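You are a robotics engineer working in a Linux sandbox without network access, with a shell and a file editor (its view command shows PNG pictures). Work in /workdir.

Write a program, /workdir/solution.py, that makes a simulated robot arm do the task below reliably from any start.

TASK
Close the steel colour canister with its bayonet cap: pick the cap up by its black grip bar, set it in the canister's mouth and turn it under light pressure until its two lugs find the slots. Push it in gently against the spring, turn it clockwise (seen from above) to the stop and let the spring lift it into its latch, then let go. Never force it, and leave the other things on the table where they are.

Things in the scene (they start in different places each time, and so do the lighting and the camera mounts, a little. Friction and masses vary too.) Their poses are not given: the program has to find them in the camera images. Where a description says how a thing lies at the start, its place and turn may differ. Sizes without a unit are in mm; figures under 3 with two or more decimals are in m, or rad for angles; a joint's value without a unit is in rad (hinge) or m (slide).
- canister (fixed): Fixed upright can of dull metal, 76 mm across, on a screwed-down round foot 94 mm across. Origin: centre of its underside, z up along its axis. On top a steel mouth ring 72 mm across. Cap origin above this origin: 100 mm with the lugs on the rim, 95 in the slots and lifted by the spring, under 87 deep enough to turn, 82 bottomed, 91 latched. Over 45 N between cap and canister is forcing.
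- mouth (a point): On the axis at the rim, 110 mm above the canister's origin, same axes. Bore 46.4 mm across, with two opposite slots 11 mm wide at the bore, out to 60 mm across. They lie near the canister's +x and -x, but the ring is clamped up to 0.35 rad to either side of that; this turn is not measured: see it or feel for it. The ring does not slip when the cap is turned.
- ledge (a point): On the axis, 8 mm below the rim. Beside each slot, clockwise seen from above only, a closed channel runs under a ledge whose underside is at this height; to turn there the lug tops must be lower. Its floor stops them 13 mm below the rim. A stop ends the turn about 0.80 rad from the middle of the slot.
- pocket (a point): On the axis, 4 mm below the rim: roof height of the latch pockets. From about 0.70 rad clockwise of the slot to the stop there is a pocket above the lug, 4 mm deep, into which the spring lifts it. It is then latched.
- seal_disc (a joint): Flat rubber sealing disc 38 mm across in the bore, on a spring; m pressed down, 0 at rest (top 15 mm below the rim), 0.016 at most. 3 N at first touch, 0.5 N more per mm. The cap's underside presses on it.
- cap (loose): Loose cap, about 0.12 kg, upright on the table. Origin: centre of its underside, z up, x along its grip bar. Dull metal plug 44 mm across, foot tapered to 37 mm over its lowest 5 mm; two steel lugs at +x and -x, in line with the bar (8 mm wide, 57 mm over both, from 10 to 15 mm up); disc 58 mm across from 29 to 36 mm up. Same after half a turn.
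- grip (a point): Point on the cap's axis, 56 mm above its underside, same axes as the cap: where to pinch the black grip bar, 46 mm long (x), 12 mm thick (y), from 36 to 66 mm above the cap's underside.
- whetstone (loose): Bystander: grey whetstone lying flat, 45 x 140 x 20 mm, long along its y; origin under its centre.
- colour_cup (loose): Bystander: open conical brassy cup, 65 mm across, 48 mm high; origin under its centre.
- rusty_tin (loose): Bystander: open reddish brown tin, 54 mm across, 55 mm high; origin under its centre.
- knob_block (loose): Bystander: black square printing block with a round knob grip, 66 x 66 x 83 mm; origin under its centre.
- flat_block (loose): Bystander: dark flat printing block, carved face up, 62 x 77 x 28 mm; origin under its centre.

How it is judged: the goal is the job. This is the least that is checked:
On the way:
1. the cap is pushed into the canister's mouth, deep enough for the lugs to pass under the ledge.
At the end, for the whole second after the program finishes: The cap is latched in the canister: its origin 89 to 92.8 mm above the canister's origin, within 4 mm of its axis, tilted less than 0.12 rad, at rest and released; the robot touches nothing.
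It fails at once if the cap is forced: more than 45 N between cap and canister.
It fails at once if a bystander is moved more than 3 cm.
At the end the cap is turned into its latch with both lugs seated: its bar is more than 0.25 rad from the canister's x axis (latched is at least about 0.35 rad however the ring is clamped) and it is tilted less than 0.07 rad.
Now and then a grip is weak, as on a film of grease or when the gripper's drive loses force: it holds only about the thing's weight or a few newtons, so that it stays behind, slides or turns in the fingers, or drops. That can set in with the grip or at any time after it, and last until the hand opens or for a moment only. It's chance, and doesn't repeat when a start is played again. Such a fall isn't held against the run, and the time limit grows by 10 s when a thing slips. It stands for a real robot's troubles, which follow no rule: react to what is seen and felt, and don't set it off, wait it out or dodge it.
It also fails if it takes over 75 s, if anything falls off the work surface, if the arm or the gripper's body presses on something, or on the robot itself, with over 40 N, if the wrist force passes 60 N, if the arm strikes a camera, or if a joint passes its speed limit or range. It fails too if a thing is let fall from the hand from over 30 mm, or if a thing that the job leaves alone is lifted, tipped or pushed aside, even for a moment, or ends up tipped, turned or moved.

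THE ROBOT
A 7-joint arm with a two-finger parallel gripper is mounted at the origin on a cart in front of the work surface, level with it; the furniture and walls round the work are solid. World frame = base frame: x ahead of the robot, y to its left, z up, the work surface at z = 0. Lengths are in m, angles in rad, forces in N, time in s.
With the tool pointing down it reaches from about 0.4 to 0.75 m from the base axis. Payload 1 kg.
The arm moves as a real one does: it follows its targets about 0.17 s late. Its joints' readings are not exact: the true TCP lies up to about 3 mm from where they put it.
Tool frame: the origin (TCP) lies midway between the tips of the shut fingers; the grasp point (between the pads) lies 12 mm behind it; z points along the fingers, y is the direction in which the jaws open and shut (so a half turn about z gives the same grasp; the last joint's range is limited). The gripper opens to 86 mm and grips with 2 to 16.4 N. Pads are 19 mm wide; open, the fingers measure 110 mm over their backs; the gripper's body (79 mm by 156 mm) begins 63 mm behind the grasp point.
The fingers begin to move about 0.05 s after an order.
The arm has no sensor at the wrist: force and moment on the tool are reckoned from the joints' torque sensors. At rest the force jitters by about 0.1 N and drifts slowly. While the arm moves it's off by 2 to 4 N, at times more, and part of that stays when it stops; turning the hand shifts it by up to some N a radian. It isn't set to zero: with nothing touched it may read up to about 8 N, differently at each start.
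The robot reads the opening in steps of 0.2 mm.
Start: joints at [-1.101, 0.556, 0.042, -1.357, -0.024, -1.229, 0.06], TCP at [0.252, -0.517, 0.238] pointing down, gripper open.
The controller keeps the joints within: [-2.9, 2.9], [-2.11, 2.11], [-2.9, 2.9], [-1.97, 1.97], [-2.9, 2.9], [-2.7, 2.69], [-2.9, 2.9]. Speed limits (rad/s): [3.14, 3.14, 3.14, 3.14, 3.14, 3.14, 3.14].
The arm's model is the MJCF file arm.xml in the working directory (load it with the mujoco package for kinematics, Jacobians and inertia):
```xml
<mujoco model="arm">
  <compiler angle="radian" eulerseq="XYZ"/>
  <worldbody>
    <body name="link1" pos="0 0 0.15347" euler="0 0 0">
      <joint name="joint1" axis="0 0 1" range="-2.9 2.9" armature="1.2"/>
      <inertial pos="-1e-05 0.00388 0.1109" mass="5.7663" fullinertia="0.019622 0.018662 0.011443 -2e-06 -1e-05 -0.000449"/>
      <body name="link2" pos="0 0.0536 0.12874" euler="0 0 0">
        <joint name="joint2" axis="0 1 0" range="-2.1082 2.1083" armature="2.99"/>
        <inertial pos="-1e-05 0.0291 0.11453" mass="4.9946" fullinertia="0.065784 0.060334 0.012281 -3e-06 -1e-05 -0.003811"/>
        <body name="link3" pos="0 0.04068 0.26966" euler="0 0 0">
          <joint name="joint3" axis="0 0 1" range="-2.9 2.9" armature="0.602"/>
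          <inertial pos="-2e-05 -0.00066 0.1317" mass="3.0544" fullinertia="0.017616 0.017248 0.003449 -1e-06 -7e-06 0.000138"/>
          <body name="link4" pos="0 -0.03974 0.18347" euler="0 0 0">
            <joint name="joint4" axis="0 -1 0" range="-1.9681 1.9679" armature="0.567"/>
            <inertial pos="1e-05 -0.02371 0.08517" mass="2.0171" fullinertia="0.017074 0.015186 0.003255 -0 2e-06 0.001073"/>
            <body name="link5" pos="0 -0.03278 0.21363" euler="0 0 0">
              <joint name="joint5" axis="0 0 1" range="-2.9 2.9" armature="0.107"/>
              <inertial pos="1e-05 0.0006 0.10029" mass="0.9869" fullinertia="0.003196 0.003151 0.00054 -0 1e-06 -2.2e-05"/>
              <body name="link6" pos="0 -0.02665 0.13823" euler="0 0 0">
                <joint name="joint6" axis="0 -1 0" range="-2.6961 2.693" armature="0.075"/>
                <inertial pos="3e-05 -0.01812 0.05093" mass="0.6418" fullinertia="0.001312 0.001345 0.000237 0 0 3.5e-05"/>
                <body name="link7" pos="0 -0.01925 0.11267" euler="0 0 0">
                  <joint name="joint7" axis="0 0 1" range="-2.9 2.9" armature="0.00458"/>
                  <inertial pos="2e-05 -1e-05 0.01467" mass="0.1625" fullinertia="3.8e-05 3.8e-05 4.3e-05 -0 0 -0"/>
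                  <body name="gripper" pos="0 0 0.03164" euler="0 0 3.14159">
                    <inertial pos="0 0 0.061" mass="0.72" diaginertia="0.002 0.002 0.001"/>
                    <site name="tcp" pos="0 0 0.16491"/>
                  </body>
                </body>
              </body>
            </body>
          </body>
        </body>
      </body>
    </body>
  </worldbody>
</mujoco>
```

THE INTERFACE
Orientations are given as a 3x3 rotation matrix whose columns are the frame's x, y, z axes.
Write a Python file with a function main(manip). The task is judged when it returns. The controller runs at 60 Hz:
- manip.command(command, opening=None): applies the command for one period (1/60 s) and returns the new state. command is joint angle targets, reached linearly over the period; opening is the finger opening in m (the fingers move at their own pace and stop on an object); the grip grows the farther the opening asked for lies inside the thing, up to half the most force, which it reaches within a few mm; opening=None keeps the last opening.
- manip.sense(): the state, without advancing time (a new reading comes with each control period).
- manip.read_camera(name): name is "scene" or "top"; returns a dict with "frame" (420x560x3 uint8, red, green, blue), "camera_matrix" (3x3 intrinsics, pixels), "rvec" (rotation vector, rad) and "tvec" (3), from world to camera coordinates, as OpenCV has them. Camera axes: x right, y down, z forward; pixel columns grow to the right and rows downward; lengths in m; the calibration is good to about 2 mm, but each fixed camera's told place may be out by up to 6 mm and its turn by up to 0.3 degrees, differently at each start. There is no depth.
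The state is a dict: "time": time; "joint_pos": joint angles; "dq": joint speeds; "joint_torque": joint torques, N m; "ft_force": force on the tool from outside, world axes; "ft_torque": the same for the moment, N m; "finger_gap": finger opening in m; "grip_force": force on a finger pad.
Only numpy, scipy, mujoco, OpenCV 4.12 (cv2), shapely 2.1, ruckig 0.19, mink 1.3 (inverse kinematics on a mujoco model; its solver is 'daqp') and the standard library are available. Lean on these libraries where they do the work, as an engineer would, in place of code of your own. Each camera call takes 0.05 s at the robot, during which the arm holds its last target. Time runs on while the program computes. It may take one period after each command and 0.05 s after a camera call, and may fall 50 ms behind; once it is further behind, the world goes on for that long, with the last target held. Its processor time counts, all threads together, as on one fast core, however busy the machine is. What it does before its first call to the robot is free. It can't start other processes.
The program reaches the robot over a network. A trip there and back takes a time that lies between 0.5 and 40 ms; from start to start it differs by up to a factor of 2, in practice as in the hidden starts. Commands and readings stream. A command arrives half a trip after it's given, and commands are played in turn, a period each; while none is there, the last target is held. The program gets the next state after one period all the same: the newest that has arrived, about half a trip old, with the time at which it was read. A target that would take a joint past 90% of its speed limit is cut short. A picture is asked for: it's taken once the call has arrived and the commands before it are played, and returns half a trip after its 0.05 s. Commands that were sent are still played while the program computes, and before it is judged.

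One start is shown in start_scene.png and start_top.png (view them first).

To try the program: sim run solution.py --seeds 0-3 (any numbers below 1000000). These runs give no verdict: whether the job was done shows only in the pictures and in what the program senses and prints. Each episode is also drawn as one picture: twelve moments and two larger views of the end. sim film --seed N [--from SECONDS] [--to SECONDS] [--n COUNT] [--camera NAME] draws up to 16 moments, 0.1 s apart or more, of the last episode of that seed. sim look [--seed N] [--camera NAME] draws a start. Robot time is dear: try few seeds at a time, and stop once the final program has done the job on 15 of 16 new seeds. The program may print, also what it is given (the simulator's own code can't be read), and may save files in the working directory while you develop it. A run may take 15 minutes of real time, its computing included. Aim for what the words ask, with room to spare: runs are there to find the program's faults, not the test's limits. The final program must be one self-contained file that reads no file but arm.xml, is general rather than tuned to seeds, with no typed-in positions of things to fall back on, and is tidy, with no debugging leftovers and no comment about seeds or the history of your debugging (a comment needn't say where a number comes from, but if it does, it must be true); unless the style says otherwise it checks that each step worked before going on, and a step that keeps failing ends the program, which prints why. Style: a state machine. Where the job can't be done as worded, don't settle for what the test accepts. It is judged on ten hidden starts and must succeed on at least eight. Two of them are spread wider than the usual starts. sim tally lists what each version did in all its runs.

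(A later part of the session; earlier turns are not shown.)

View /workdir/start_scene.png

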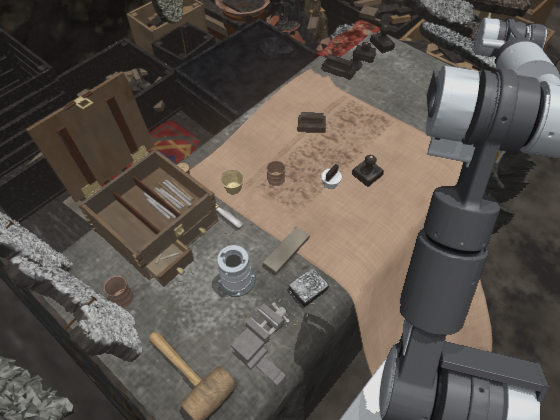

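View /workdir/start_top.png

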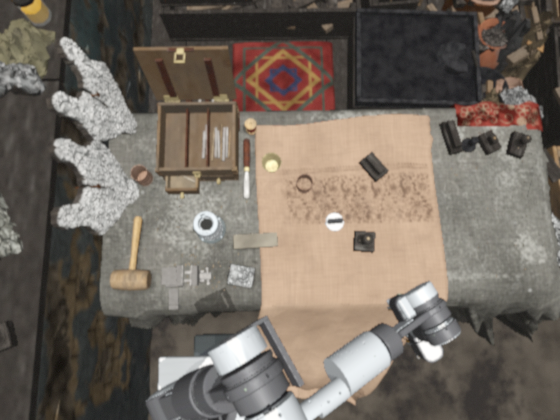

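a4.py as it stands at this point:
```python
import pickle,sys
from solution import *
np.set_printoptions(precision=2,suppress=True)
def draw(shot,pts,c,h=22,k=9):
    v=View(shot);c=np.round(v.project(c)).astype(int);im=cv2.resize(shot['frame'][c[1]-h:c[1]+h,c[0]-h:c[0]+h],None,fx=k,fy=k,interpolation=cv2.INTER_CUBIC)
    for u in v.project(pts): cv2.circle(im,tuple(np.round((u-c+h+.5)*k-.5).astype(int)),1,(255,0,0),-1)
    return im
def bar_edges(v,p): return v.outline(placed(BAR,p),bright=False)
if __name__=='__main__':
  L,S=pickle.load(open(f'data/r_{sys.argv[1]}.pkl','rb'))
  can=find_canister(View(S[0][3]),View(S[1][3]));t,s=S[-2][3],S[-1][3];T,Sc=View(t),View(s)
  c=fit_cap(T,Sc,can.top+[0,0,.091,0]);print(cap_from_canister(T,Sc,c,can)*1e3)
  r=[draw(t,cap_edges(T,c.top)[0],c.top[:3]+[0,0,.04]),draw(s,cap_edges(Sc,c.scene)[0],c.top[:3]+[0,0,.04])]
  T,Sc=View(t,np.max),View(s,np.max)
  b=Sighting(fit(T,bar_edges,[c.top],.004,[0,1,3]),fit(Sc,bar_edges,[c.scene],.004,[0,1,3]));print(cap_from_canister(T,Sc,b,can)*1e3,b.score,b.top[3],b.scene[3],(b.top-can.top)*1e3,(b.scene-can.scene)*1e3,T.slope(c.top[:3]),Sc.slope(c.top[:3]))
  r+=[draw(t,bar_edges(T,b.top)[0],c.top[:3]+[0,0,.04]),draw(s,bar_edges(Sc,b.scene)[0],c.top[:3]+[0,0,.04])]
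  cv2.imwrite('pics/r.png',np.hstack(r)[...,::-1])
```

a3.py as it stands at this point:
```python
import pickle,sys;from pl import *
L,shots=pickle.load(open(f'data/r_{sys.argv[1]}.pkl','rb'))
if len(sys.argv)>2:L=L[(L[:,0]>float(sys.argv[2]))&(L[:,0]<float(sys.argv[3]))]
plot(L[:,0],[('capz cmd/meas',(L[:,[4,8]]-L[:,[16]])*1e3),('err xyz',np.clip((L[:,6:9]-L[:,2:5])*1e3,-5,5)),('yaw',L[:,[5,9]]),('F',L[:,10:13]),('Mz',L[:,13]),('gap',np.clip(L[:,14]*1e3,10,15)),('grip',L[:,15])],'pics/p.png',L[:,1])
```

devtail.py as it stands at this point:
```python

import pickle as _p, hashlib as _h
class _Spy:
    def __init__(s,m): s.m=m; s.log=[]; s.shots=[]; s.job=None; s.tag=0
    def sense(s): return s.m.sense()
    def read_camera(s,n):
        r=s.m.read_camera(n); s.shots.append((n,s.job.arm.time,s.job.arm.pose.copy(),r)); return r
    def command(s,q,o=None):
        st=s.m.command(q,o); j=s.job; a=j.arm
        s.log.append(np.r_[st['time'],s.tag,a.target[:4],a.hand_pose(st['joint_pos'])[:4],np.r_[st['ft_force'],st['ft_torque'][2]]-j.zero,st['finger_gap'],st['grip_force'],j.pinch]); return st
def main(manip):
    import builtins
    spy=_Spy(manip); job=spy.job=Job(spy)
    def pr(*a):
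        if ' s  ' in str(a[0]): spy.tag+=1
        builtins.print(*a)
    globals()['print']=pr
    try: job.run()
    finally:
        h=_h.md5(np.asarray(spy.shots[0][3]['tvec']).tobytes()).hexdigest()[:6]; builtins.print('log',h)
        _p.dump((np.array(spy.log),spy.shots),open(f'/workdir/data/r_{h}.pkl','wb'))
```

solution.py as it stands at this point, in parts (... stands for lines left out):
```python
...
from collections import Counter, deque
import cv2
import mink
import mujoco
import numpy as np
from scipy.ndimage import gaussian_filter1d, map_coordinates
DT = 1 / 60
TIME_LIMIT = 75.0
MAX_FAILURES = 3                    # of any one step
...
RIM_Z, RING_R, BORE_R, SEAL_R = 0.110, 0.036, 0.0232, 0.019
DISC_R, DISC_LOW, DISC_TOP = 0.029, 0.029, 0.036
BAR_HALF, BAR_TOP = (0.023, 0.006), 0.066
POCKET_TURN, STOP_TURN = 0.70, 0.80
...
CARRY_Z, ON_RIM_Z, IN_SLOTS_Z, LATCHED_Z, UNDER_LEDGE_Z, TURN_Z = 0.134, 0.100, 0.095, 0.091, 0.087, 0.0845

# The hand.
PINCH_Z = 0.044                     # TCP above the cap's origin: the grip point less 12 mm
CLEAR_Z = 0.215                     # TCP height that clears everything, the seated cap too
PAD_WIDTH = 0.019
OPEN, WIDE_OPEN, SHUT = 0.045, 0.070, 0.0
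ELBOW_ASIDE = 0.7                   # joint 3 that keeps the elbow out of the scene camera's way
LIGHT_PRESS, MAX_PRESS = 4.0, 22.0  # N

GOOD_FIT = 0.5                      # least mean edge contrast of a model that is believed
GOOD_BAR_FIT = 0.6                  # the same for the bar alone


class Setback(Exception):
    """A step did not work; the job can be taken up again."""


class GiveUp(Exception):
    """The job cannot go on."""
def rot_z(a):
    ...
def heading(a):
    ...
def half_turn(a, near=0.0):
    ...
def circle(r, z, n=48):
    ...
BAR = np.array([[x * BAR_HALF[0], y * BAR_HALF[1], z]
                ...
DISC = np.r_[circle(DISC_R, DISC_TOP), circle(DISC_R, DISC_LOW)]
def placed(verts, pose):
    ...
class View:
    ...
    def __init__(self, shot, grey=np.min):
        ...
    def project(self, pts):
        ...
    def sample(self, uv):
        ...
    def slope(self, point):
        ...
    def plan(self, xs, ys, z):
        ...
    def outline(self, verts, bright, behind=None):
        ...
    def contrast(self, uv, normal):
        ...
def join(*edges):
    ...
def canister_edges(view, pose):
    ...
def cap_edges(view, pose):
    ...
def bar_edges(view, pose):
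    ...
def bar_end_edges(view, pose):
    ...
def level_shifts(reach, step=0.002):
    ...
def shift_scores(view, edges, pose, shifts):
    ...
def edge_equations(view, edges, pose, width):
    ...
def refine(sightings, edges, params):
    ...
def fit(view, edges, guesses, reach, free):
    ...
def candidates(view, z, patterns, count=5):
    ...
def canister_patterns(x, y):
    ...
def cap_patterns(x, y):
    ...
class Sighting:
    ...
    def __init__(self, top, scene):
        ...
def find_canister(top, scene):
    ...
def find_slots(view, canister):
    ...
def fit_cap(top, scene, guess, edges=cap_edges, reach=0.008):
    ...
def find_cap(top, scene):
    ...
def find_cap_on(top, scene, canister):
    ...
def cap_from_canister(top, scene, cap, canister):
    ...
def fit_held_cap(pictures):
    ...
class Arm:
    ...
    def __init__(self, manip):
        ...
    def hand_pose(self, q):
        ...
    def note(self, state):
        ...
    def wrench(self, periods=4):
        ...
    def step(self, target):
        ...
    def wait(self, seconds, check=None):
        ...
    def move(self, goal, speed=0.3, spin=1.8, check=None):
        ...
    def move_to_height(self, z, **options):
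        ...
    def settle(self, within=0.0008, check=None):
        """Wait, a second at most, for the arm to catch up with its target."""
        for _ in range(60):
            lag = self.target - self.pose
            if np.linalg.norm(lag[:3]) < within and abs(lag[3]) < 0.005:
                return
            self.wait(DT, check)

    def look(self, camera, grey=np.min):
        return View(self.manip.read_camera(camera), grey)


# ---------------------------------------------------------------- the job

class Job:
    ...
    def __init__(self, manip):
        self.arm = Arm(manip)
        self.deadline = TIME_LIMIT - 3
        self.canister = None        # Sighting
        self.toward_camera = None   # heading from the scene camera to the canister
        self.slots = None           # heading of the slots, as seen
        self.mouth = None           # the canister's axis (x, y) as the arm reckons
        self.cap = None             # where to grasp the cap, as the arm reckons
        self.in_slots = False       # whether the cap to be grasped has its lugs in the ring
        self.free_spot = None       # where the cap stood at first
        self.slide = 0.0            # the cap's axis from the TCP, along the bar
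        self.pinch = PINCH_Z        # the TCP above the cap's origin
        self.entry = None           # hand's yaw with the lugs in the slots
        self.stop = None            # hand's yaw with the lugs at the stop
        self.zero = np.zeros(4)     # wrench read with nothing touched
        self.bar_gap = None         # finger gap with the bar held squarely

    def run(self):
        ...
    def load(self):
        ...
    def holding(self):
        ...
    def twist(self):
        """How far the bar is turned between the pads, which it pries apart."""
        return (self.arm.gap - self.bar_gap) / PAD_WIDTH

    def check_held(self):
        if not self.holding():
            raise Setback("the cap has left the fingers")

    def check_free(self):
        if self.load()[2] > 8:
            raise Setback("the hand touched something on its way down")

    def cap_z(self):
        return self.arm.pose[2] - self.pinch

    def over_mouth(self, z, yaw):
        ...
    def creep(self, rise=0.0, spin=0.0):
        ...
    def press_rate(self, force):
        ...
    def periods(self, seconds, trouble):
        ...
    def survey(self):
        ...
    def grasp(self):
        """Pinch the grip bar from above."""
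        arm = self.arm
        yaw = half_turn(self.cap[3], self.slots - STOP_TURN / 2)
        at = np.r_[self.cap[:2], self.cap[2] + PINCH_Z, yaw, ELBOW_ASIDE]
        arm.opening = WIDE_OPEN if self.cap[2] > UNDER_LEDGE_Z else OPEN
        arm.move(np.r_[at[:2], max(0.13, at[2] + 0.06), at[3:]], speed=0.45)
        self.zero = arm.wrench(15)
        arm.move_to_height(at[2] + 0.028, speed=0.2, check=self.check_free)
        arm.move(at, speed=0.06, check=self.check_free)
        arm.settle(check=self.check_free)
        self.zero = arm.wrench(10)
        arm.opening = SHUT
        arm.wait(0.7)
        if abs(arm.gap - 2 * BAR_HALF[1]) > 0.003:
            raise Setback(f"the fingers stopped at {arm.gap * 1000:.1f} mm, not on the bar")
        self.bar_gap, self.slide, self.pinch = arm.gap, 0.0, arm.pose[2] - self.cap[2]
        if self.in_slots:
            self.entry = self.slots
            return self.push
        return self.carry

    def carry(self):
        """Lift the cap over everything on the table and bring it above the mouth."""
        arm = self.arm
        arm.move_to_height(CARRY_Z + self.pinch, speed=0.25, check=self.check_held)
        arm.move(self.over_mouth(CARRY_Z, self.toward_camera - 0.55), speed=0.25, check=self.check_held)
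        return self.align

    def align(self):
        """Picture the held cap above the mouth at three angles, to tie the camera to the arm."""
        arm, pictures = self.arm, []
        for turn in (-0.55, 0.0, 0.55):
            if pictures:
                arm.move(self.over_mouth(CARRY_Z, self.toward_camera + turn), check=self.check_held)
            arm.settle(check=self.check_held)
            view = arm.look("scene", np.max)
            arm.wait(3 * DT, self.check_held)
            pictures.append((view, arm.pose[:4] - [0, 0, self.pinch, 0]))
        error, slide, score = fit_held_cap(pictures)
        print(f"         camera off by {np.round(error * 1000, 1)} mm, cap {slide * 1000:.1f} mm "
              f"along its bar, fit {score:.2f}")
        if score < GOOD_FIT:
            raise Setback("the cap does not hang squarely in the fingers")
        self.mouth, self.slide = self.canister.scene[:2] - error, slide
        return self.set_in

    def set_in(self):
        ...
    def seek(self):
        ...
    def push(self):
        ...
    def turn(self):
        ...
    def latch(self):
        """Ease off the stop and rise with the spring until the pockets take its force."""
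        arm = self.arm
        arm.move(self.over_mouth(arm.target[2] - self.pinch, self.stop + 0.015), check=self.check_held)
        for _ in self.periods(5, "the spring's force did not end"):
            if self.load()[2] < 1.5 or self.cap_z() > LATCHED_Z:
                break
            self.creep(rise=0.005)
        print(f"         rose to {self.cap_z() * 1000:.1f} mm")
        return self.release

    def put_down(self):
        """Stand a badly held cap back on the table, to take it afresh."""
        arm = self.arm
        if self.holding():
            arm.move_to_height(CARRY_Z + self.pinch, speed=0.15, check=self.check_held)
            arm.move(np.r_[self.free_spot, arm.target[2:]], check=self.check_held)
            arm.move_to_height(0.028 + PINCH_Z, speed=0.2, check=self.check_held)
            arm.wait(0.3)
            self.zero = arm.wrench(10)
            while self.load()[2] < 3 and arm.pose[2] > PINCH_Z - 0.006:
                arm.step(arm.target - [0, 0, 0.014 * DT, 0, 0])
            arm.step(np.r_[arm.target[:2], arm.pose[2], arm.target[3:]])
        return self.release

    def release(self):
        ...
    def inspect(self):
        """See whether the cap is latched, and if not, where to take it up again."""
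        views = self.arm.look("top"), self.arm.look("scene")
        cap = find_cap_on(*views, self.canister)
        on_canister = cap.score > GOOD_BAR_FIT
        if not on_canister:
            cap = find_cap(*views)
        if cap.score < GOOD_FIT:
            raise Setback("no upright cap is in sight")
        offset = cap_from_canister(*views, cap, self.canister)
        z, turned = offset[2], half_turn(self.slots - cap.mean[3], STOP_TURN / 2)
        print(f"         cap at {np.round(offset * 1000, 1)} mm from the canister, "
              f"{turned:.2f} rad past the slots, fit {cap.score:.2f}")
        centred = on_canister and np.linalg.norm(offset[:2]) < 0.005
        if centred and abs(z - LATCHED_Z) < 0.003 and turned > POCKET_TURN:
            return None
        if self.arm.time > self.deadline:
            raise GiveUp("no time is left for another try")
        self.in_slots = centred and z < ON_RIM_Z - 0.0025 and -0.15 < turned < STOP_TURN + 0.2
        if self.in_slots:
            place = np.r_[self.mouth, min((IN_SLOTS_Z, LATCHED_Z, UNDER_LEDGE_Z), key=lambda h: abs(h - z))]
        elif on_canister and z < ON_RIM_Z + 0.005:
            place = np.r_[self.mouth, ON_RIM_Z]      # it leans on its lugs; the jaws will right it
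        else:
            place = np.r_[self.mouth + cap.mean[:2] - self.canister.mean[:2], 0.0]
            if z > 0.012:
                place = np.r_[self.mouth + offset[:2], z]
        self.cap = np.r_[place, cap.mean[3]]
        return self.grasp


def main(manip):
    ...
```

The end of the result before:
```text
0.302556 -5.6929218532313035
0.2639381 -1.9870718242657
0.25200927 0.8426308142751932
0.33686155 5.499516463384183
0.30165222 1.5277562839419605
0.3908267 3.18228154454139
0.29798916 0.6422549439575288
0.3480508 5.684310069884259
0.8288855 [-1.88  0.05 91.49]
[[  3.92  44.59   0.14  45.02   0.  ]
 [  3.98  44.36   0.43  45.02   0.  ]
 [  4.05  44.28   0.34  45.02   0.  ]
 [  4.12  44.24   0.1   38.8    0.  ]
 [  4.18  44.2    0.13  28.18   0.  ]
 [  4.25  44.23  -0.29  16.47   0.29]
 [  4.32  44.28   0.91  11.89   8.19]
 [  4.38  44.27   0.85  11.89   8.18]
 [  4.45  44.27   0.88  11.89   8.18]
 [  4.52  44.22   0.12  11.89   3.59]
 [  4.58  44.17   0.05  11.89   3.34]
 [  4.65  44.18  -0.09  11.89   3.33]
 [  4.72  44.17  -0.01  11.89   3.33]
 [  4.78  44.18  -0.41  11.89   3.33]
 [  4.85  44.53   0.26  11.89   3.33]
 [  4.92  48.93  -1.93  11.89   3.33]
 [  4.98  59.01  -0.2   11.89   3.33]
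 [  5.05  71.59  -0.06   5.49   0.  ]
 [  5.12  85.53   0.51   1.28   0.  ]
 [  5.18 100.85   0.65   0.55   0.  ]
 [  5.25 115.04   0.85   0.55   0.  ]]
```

```bash
cd /workdir; cat > ed.py <<'E'
s=open('solution.py').read()
def rep(a,b):
    global s
    assert s.count(a)==1,a
    s=s.replace(a,b)
def between(a,b,new):
    global s
    i=s.index(a);j=s.index(b,i);s=s[:i]+new+s[j:]
def save(): open('solution.py','w').write(s)
E
python - <<'E'
from ed import *
rep('''        arm.wait(0.7)
''','''        for _ in self.periods(1.5, "the fingers got no firm grip"):
            arm.step(arm.target)
            if arm.state["grip_force"] > FIRM_GRIP:
                break
        arm.wait(0.1)
''')
rep('''    def check_free(self):''','''    def check_firm(self):
        self.check_held()
        if self.arm.state["grip_force"] < FIRM_GRIP:
            raise Setback("the grip is weak")

    def check_free(self):''')
rep("self.pinch, speed=0.25, check=self.check_held)","self.pinch, speed=0.25, check=self.check_firm)")
rep("LIGHT_PRESS, MAX_PRESS = 4.0, 22.0  # N\n","LIGHT_PRESS, MAX_PRESS = 4.0, 22.0  # N\nFIRM_GRIP = 6.0                     # N on a pad\n")
between("        if self.holding():\n            arm.move_to","        return self.release",'''        if not self.holding():
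            return self.release
        if np.linalg.norm(arm.target[:2] - self.free_spot) > 0.02:
            arm.move_to_height(CARRY_Z + self.pinch, speed=0.15, check=self.check_held)
            arm.move(np.r_[self.free_spot, arm.target[2:]], check=self.check_held)
        arm.move_to_height(min(arm.target[2], PINCH_Z + 0.025), speed=0.2, check=self.check_held)
        while self.holding() and self.load()[2] < 4 and arm.pose[2] > PINCH_Z - 0.003:
            arm.step(arm.target - [0, 0, 0.014 * DT, 0, 0])
        arm.step(np.r_[arm.target[:2], arm.pose[2], arm.target[3:]])
''')
save()
E
cat solution.py devtail.py > t.py; sim run t.py --seeds 2-7
```

```text
seed 2: ran (28.56 s, 0.22 s of it while the program computed)
  peaks (forces smoothed over 0.04 s; joint_speed as a share of its limit): {'wrist_N': 7.84, 'joint_speed': 0.47}
  printed:
      0.0 s  SURVEY
      0.0 s  GRASP
      3.6 s  CARRY
      7.2 s  ALIGN
             camera off by [-5.7  6.1] mm, cap 1.8 mm along its bar, fit 0.93
      9.5 s  SET_IN
     14.1 s  SEEK
             rim at 99.4 mm, slots felt at -0.21 rad, seen at -0.24
     16.2 s  PUSH
             the spring pushes back with 8.8 N
     18.4 s  TURN
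             stopped after 0.89 rad
     21.5 s  LATCH
             rose to 91.4 mm
     24.3 s  RELEASE
     27.1 s  INSPECT
             cap at [-1.9 -0.4 92.1] mm from the canister, 0.80 rad past the slots, fit 0.79
    Done: the cap is latched.
    log 87d476
seed 3: ran (27.07 s, 0.25 s of it while the program computed)
  peaks (forces smoothed over 0.04 s; joint_speed as a share of its limit): {'wrist_N': 8.27, 'joint_speed': 0.47}
  printed:
      0.0 s  SURVEY
      0.0 s  GRASP
      3.7 s  CARRY
      6.8 s  ALIGN
             camera off by [ 0.8 -1.5] mm, cap -4.3 mm along its bar, fit 0.84
      8.9 s  SET_IN
     13.4 s  SEEK
             rim at 99.4 mm, slots felt at -0.15 rad, seen at -0.24
     15.1 s  PUSH
             the spring pushes back with 9.6 N
     17.2 s  TURN
             stopped after 0.92 rad
     20.5 s  LATCH
             rose to 91.1 mm
     23.1 s  RELEASE
     25.7 s  INSPECT
             cap at [-0.8  0.5 91.1] mm from the canister, 0.77 rad past the slots, fit 0.85
    Done: the cap is latched.
    log e5ef3b
seed 4: ran (27.33 s, 0.25 s of it while the program computed)
  peaks (forces smoothed over 0.04 s; joint_speed as a share of its limit): {'wrist_N': 7.49, 'joint_speed': 0.47}
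  printed:
      0.0 s  SURVEY
      0.0 s  GRASP
      4.2 s  CARRY
      6.8 s  ALIGN
             camera off by [-2.7 -1.8] mm, cap 0.8 mm along its bar, fit 0.86
      9.1 s  SET_IN
     13.6 s  SEEK
             rim at 99.3 mm, slots felt at -0.23 rad, seen at -0.28
     15.4 s  PUSH
             the spring pushes back with 8.6 N
     17.6 s  TURN
             stopped after 0.88 rad
     20.6 s  LATCH
             rose to 91.2 mm
     23.2 s  RELEASE
     25.9 s  INSPECT
             cap at [-2.1 -0.1 92.1] mm from the canister, 0.77 rad past the slots, fit 0.86
    Done: the cap is latched.
    log b4fc2d
seed 5: ran (26.31 s, 0.26 s of it while the program computed)
  peaks (forces smoothed over 0.04 s; joint_speed as a share of its limit): {'wrist_N': 7.54, 'joint_speed': 0.62}
  printed:
      0.0 s  SURVEY
      0.0 s  GRASP
      3.8 s  CARRY
      6.4 s  ALIGN
             camera off by [ 3.1 -2.2] mm, cap -1.3 mm along its bar, fit 0.90
      8.6 s  SET_IN
     13.0 s  SEEK
             rim at 99.5 mm, slots felt at -0.45 rad, seen at -0.49
     14.8 s  PUSH
             the spring pushes back with 9.1 N
     16.9 s  TURN
             stopped after 0.88 rad
     19.9 s  LATCH
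             rose to 91.2 mm
     22.3 s  RELEASE
     24.9 s  INSPECT
             cap at [-0.8  0.5 92.1] mm from the canister, 0.81 rad past the slots, fit 0.84
    Done: the cap is latched.
    log 336599
seed 6: ran (27.27 s, 0.23 s of it while the program computed)
  peaks (forces smoothed over 0.04 s; joint_speed as a share of its limit): {'wrist_N': 7.56, 'joint_speed': 0.61}
  printed:
      0.0 s  SURVEY
      0.0 s  GRASP
      3.5 s  CARRY
      6.5 s  ALIGN
             camera off by [ 4.6 -1. ] mm, cap -1.8 mm along its bar, fit 0.93
      8.7 s  SET_IN
     13.6 s  SEEK
             rim at 99.2 mm, slots felt at 0.27 rad, seen at 0.28
     15.7 s  PUSH
             the spring pushes back with 7.0 N
     17.8 s  TURN
             stopped after 0.88 rad
     20.8 s  LATCH
             rose to 91.1 mm
     23.3 s  RELEASE
     25.8 s  INSPECT
             cap at [-1.4 -0.2 90.8] mm from the canister, 0.85 rad past the slots, fit 0.87
    Done: the cap is latched.
    log bcd842
seed 7: ran (29.32 s, 0.23 s of it while the program computed)
  peaks (forces smoothed over 0.04 s; joint_speed as a share of its limit): {'wrist_N': 8.51, 'joint_speed': 0.47}
  printed:
      0.0 s  SURVEY
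      0.0 s  GRASP
      3.8 s  CARRY
      8.6 s  ALIGN
             camera off by [-4.5 -0.7] mm, cap 3.7 mm along its bar, fit 0.65
     10.7 s  SET_IN
     15.3 s  SEEK
             rim at 99.4 mm, slots felt at -0.31 rad, seen at -0.35
     17.1 s  PUSH
             the spring pushes back with 8.2 N
     19.2 s  TURN
             stopped after 0.87 rad
     22.2 s  LATCH
             rose to 91.0 mm
     24.9 s  RELEASE
     27.9 s  INSPECT
             cap at [-2.6  0.6 93.4] mm from the canister, 0.78 rad past the slots, fit 0.80
    Done: the cap is latched.
    log c6a172
seed 2 drawn, picture: /workdir/pics/film_18_2.png
seed 3 drawn, picture: /workdir/pics/film_18_3.png
seed 4 drawn, picture: /workdir/pics/film_18_4.png
seed 5 drawn, picture: /workdir/pics/film_18_5.png
seed 6 drawn, picture: /workdir/pics/film_18_6.png
seed 7 drawn, picture: /workdir/pics/film_18_7.png
6 run
```

```bash
cd /workdir; cat > a6.py <<'E'
import pickle,glob,solution as so
from solution import *
from a4 import draw
np.set_printoptions(precision=1,suppress=True)
orig=so.canister_edges
def outer(v,p): return v.outline(placed(circle(RING_R,RIM_Z),p),bright=True)
rows=[]
for f in sorted(glob.glob('data/r_*')):
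    L,S=pickle.load(open(f,'rb'));out=[]
    V0=View(S[0][3]),View(S[1][3]);V=View(S[-2][3]),View(S[-1][3])
    can=find_canister(*V0)
    for e0,e1 in((orig,orig),(outer,orig),(outer,outer)):
        c=Sighting(fit(V0[0],e0,[can.top],.0,[0,1]),fit(V0[1],e1,[can.scene],.0,[0,1]))
        out.append(cap_from_canister(*V,find_cap_on(*V,c),c)*1e3)
    print(f,*out,(c.scene-can.scene)[:2]*1e3)
    ids=[i for i in range(1,len(S)-2) if all(S[i+k][0]=='scene' for k in range(3)) and S[i][1]>3][-1]
    P=[(View(s[3],np.max),s[2][:4]-[0,0,.0443,0]) for s in S[ids:ids+3]];b,e,sc=fit_held_cap(P)
    rows.append(np.vstack([draw(s[3],bar_end_edges(v,p+np.r_[b+e*heading(p[3]),0,0])[0],p[:3]+np.r_[b,.04],h=19,k=7) for s,(v,p) in zip(S[ids:],P)]))
cv2.imwrite('pics/r.png',np.hstack(rows)[...,::-1])
E
python a6.py; python a3.py c6a172 10 26
```

View /workdir/pics/r.png

View /workdir/pics/p.png

View /workdir/pics/film_18_7.png

```text
data/r_24e927.pkl [-1.9  0.  91.5] [-1.9  0.1 91.6] [-1.9  0.1 91.6] [-0. -0.]
data/r_336599.pkl [-0.8  0.5 92.1] [-0.6  0.6 92. ] [-0.6  0.6 92.1] [-0.  0.]
data/r_87d476.pkl [-1.9 -0.4 92.2] [-1.6 -0.4 92. ] [-1.6 -0.4 92.1] [-0.  0.]
data/r_b4fc2d.pkl [-2.1 -0.1 92.1] [-2.1  0.  92.2] [-2.1  0.  92.2] [-0. -0.]
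data/r_bcd842.pkl [-1.4 -0.2 90.8] [-1.3 -0.1 90.8] [-1.3 -0.1 91. ] [-0.1  0.1]
data/r_c6a172.pkl [-2.6  0.6 93.4] [-2.6  0.6 93.5] [-2.6  0.6 93.5] [-0. -0.]
data/r_e5ef3b.pkl [-0.8  0.5 91.1] [-0.7  0.5 91.1] [-0.8  0.5 91.3] [-0.1  0.1]
```

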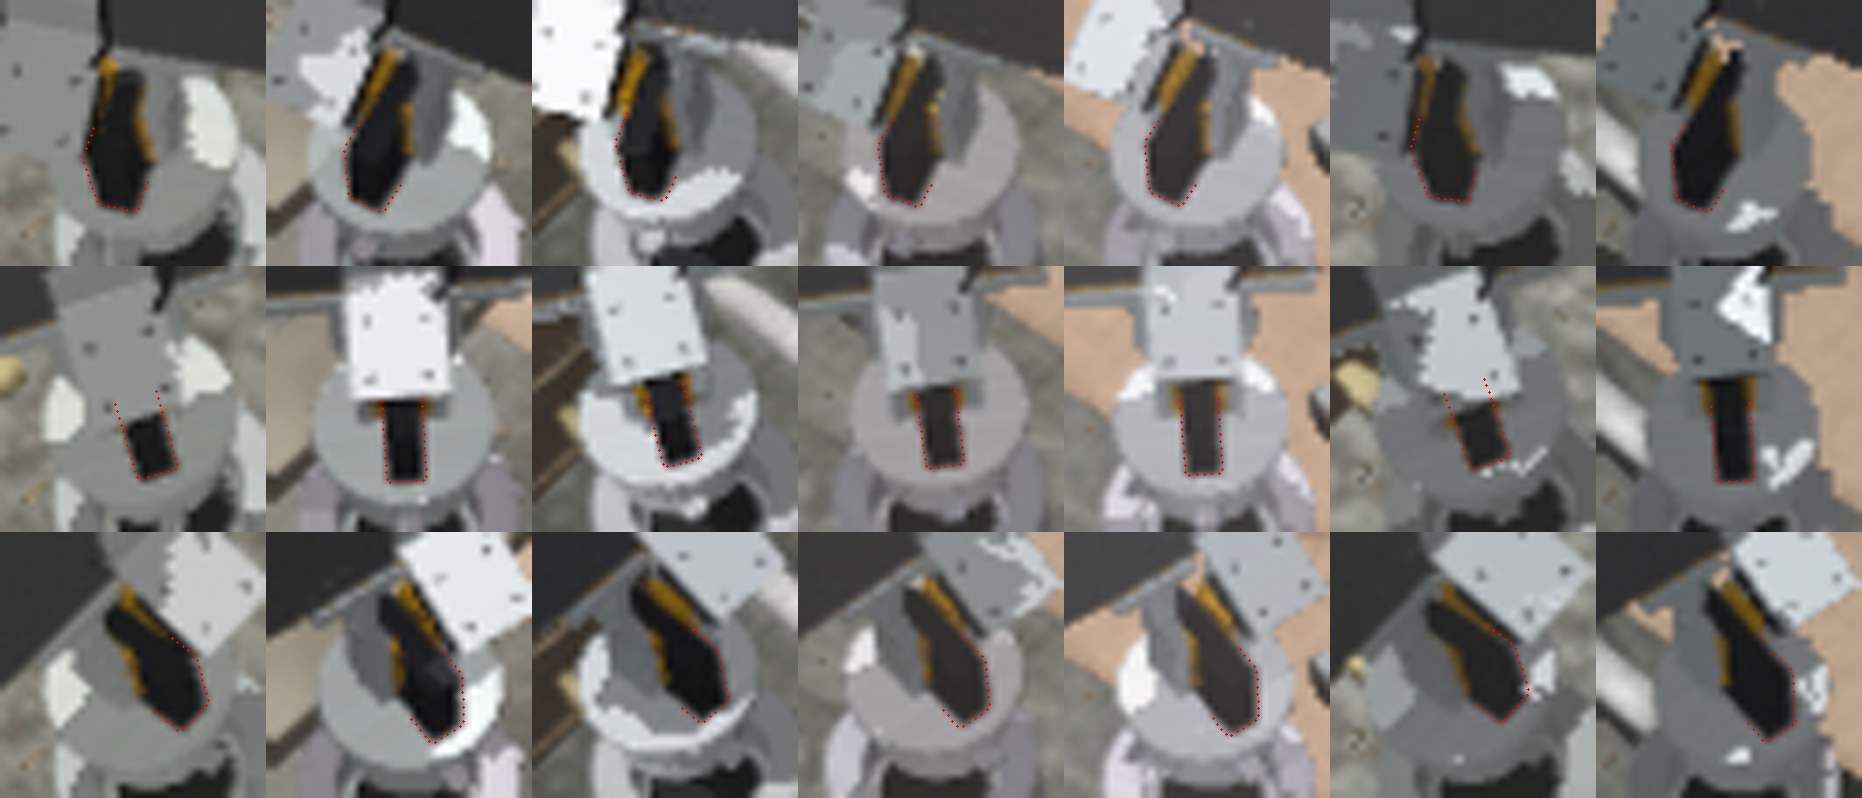

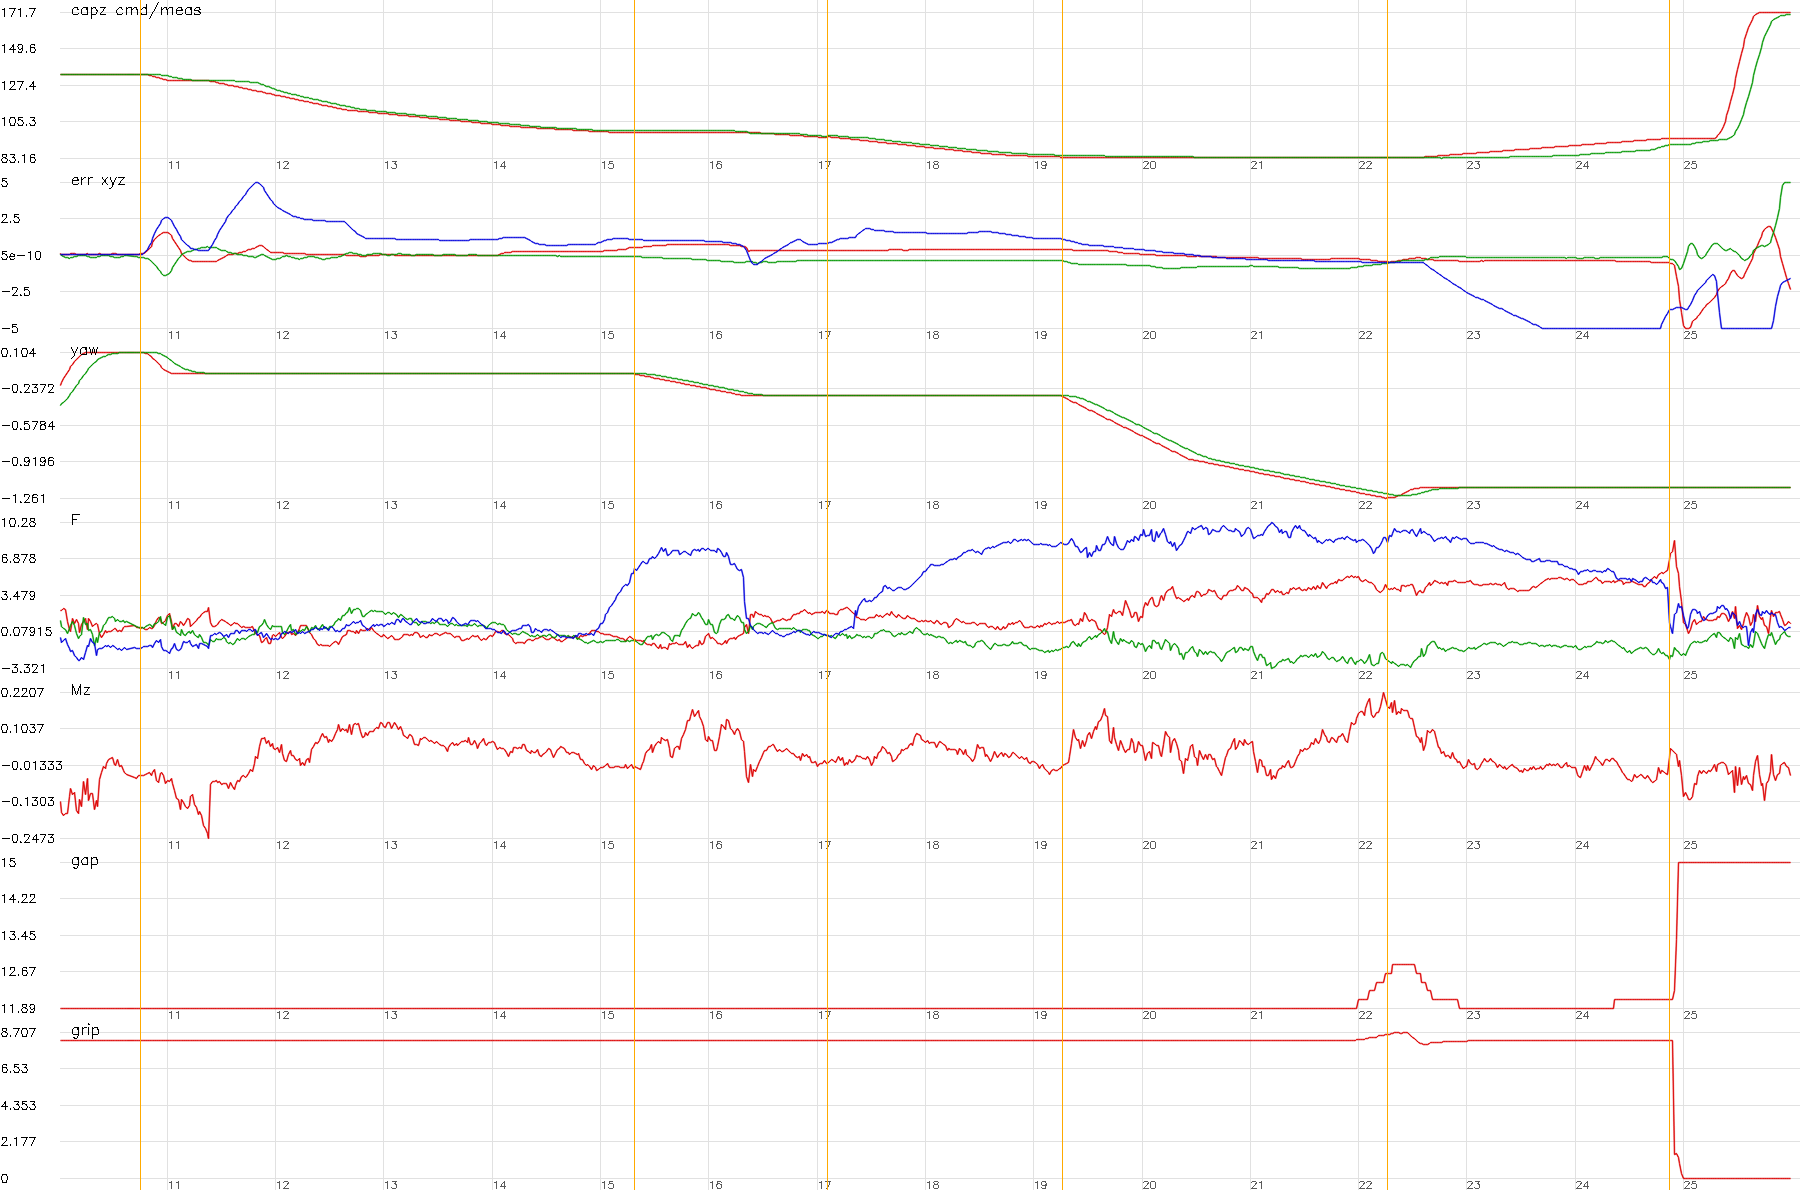

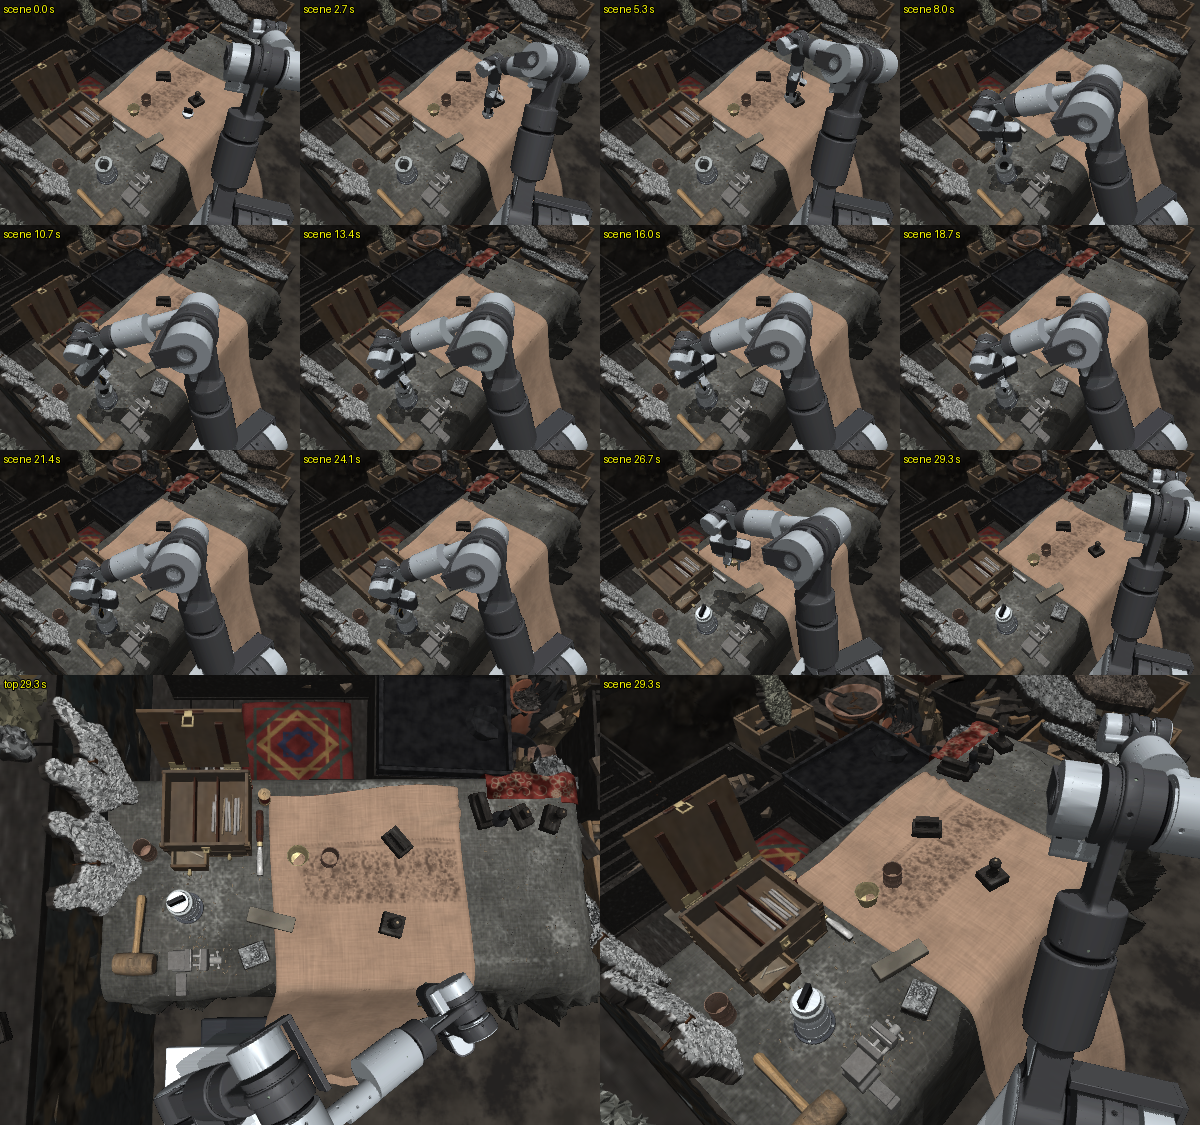

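```bash
cd /workdir; python - <<'E'
from ed import *
rep('''self.cap_z() > LATCHED_Z:
                break
            self.creep(rise=0.005)
        print(f"         rose to {self.cap_z() * 1000:.1f} mm")
''','''self.cap_z() > LATCHED_Z + 0.0005:
                break
            self.creep(rise=0.005)
        arm.halt()
        print(f"         rose to {self.cap_z() * 1000:.1f} mm")
        if self.cap_z() < (UNDER_LEDGE_Z + LATCHED_Z) / 2:
            raise Setback("the spring was not felt to lift the lugs into the pockets")
        self.latch_felt = True
''')
rep('''        arm.step(np.r_[arm.target[:2], arm.pose[2], arm.target[3:]])
''','''        arm.halt()
''')
rep('''    def look(self''','''    def halt(self):
        """Stay at the present height, giving up the travel that is still owed."""
        self.step(np.r_[self.target[:2], self.pose[2], self.target[3:]])
        self.wait(0.25)

    def look(self''')
rep('''        if centred and abs(z - LATCHED_Z) < 0.003 and turned > POCKET_TURN:
            return None
''','''        height_slack, turn_slack = (0.005, 0.1) if self.latch_felt else (0.003, 0.0)
        if centred and abs(z - LATCHED_Z) < height_slack and turned > POCKET_TURN - turn_slack:
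            return None
        self.latch_felt = False
''')
rep("        self.zero = np.zeros(4) ","        self.latch_felt = False     # whether the spring was felt to lift the cap home\n        self.zero = np.zeros(4) ")
rep('''        if score < GOOD_FIT:
            raise Setback("the cap does not hang''','''        if score < GOOD_HELD_FIT:
            raise Setback("the cap does not hang''')
rep("for the bar alone\n","for the bar alone\nGOOD_HELD_FIT = 0.35                # the same for the bar in the hand's shadow\n")
save()
s=open('devtail.py').read()
s=s.replace("        st=s.m.command(q,o);","""        if INJ and s.name==INJ[0] and s.t0 is None: s.t0=s.job.arm.time+INJ[1]
        if s.t0 is not None and s.t0<s.job.arm.time<s.t0+INJ[3]:
            if o>0.02: s.t0=-1e9
            else: o=INJ[2]
        st=s.m.command(q,o);""").replace("s.tag=0","s.tag=0; s.name=''; s.t0=None").replace("spy.tag+=1","spy.tag+=1; spy.name=a[0].split()[-1]")
open('devtail.py','w').write(s)
E
inj(){ (cat solution.py devtail.py; echo "INJ=$2") > inj_$1.py; sim run inj_$1.py --seeds $1; }
inj 10 "('CARRY',2.0,0.016,0.3)"; inj 11 "('ALIGN',1.0,0.016,0.3)"; inj 12 "('SET_IN',1.0,0.0118,99)"
```

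```text
seed 10: ran (36.88 s, 0.35 s of it while the program computed)
  peaks (forces smoothed over 0.04 s; joint_speed as a share of its limit): {'wrist_N': 7.72, 'joint_speed': 0.49}
  printed:
      0.0 s  SURVEY
      0.0 s  GRASP
      3.9 s  CARRY
             CARRY failed: the cap has left the fingers
      6.5 s  PUT_DOWN
      6.5 s  RELEASE
      8.8 s  INSPECT
             cap at [  52.  -282.8    1.4] mm from the canister, -0.49 rad past the slots, fit 0.77
      8.8 s  GRASP
     12.7 s  CARRY
     15.9 s  ALIGN
             camera off by [0.2 1. ] mm, cap 2.0 mm along its bar, fit 0.83
     18.5 s  SET_IN
     22.9 s  SEEK
             rim at 99.4 mm, slots felt at -0.38 rad, seen at -0.45
     24.5 s  PUSH
             the spring pushes back with 7.2 N
     26.7 s  TURN
             stopped after 0.90 rad
     29.8 s  LATCH
             rose to 91.4 mm
     32.6 s  RELEASE
     35.5 s  INSPECT
             cap at [-1.5  0.4 91.7] mm from the canister, 0.84 rad past the slots, fit 0.78
    Done: the cap is latched.
    log 45b139
seed 10 drawn, picture: /workdir/pics/film_19_10.png
1 run
seed 11: stopped at 75.00 s: out of time (75.0 s, 0.34 s of it while the program computed)
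  peaks (forces smoothed over 0.04 s; joint_speed as a share of its limit): {'wrist_N': 10.01, 'joint_speed': 0.47}
  printed:
      0.0 s  SURVEY
      0.0 s  GRASP
      3.5 s  CARRY
      8.8 s  ALIGN
             ALIGN failed: the cap has left the fingers
     10.5 s  PUT_DOWN
     10.5 s  RELEASE
     13.4 s  INSPECT
             cap at [ 22.2 -14.1 102.5] mm from the canister, -0.02 rad past the slots, fit 0.61
     13.4 s  GRASP
             GRASP failed: the fingers stopped at 26.4 mm, not on the bar
     18.2 s  RELEASE
     21.2 s  INSPECT
             cap at [16.5 -9.  99.4] mm from the canister, -0.01 rad past the slots, fit 0.67
     21.2 s  GRASP
             GRASP failed: the fingers stopped at 15.7 mm, not on the bar
     26.1 s  RELEASE
     29.1 s  INSPECT
             cap at [16.6 -6.5 99.5] mm from the canister, -0.14 rad past the slots, fit 0.69
     29.1 s  GRASP
     34.0 s  CARRY
     34.9 s  ALIGN
             camera off by [ 1.6 -2.6] mm, cap 15.3 mm along its bar, fit 0.45
     37.5 s  SET_IN
             SET_IN failed: the cap stopped 9 mm too high
     42.0 s  PUT_DOWN
     48.9 s  RELEASE
     51.2 s  INSPECT
             cap at [  13.5 -570.8    3.8] mm from the canister, -0.08 rad past the slots, fit 0.67
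     51.2 s  GRASP
     54.6 s  CARRY
     59.9 s  ALIGN
             camera off by [-4.2 -3.8] mm, cap 6.1 mm along its bar, fit 0.75
     62.0 s  SET_IN
     66.7 s  SEEK
             rim at 98.6 mm, slots felt at -0.59 rad, seen at -0.63
     69.2 s  PUSH
             the spring pushes back with 9.8 N
     71.3 s  TURN
             stopped after 0.85 rad
     74.2 s  LATCH
    log c4e967
seed 11 drawn, picture: /workdir/pics/film_20_11.png
1 run
seed 12: ran (35.86 s, 0.38 s of it while the program computed)
  peaks (forces smoothed over 0.04 s; joint_speed as a share of its limit): {'wrist_N': 8.07, 'joint_speed': 0.47}
  printed:
      0.0 s  SURVEY
      0.0 s  GRASP
      3.7 s  CARRY
             CARRY failed: the grip is weak
      4.3 s  PUT_DOWN
      4.3 s  RELEASE
      6.6 s  INSPECT
             cap at [ -28.1 -494.4    3.6] mm from the canister, -0.40 rad past the slots, fit 0.73
      6.6 s  GRASP
     10.1 s  CARRY
     14.9 s  ALIGN
             camera off by [ 1.5 -4.7] mm, cap 1.9 mm along its bar, fit 0.82
     17.0 s  SET_IN
     21.4 s  SEEK
             rim at 99.4 mm, slots felt at -0.31 rad, seen at -0.35
     23.1 s  PUSH
             the spring pushes back with 8.0 N
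     25.3 s  TURN
             stopped after 0.87 rad
     28.3 s  LATCH
             rose to 91.4 mm
     31.3 s  RELEASE
     34.4 s  INSPECT
             cap at [-2.5 -0.7 91.1] mm from the canister, 0.76 rad past the slots, fit 0.80
    Done: the cap is latched.
    log 4352e7
seed 12 drawn, picture: /workdir/pics/film_21_12.png
1 run
```

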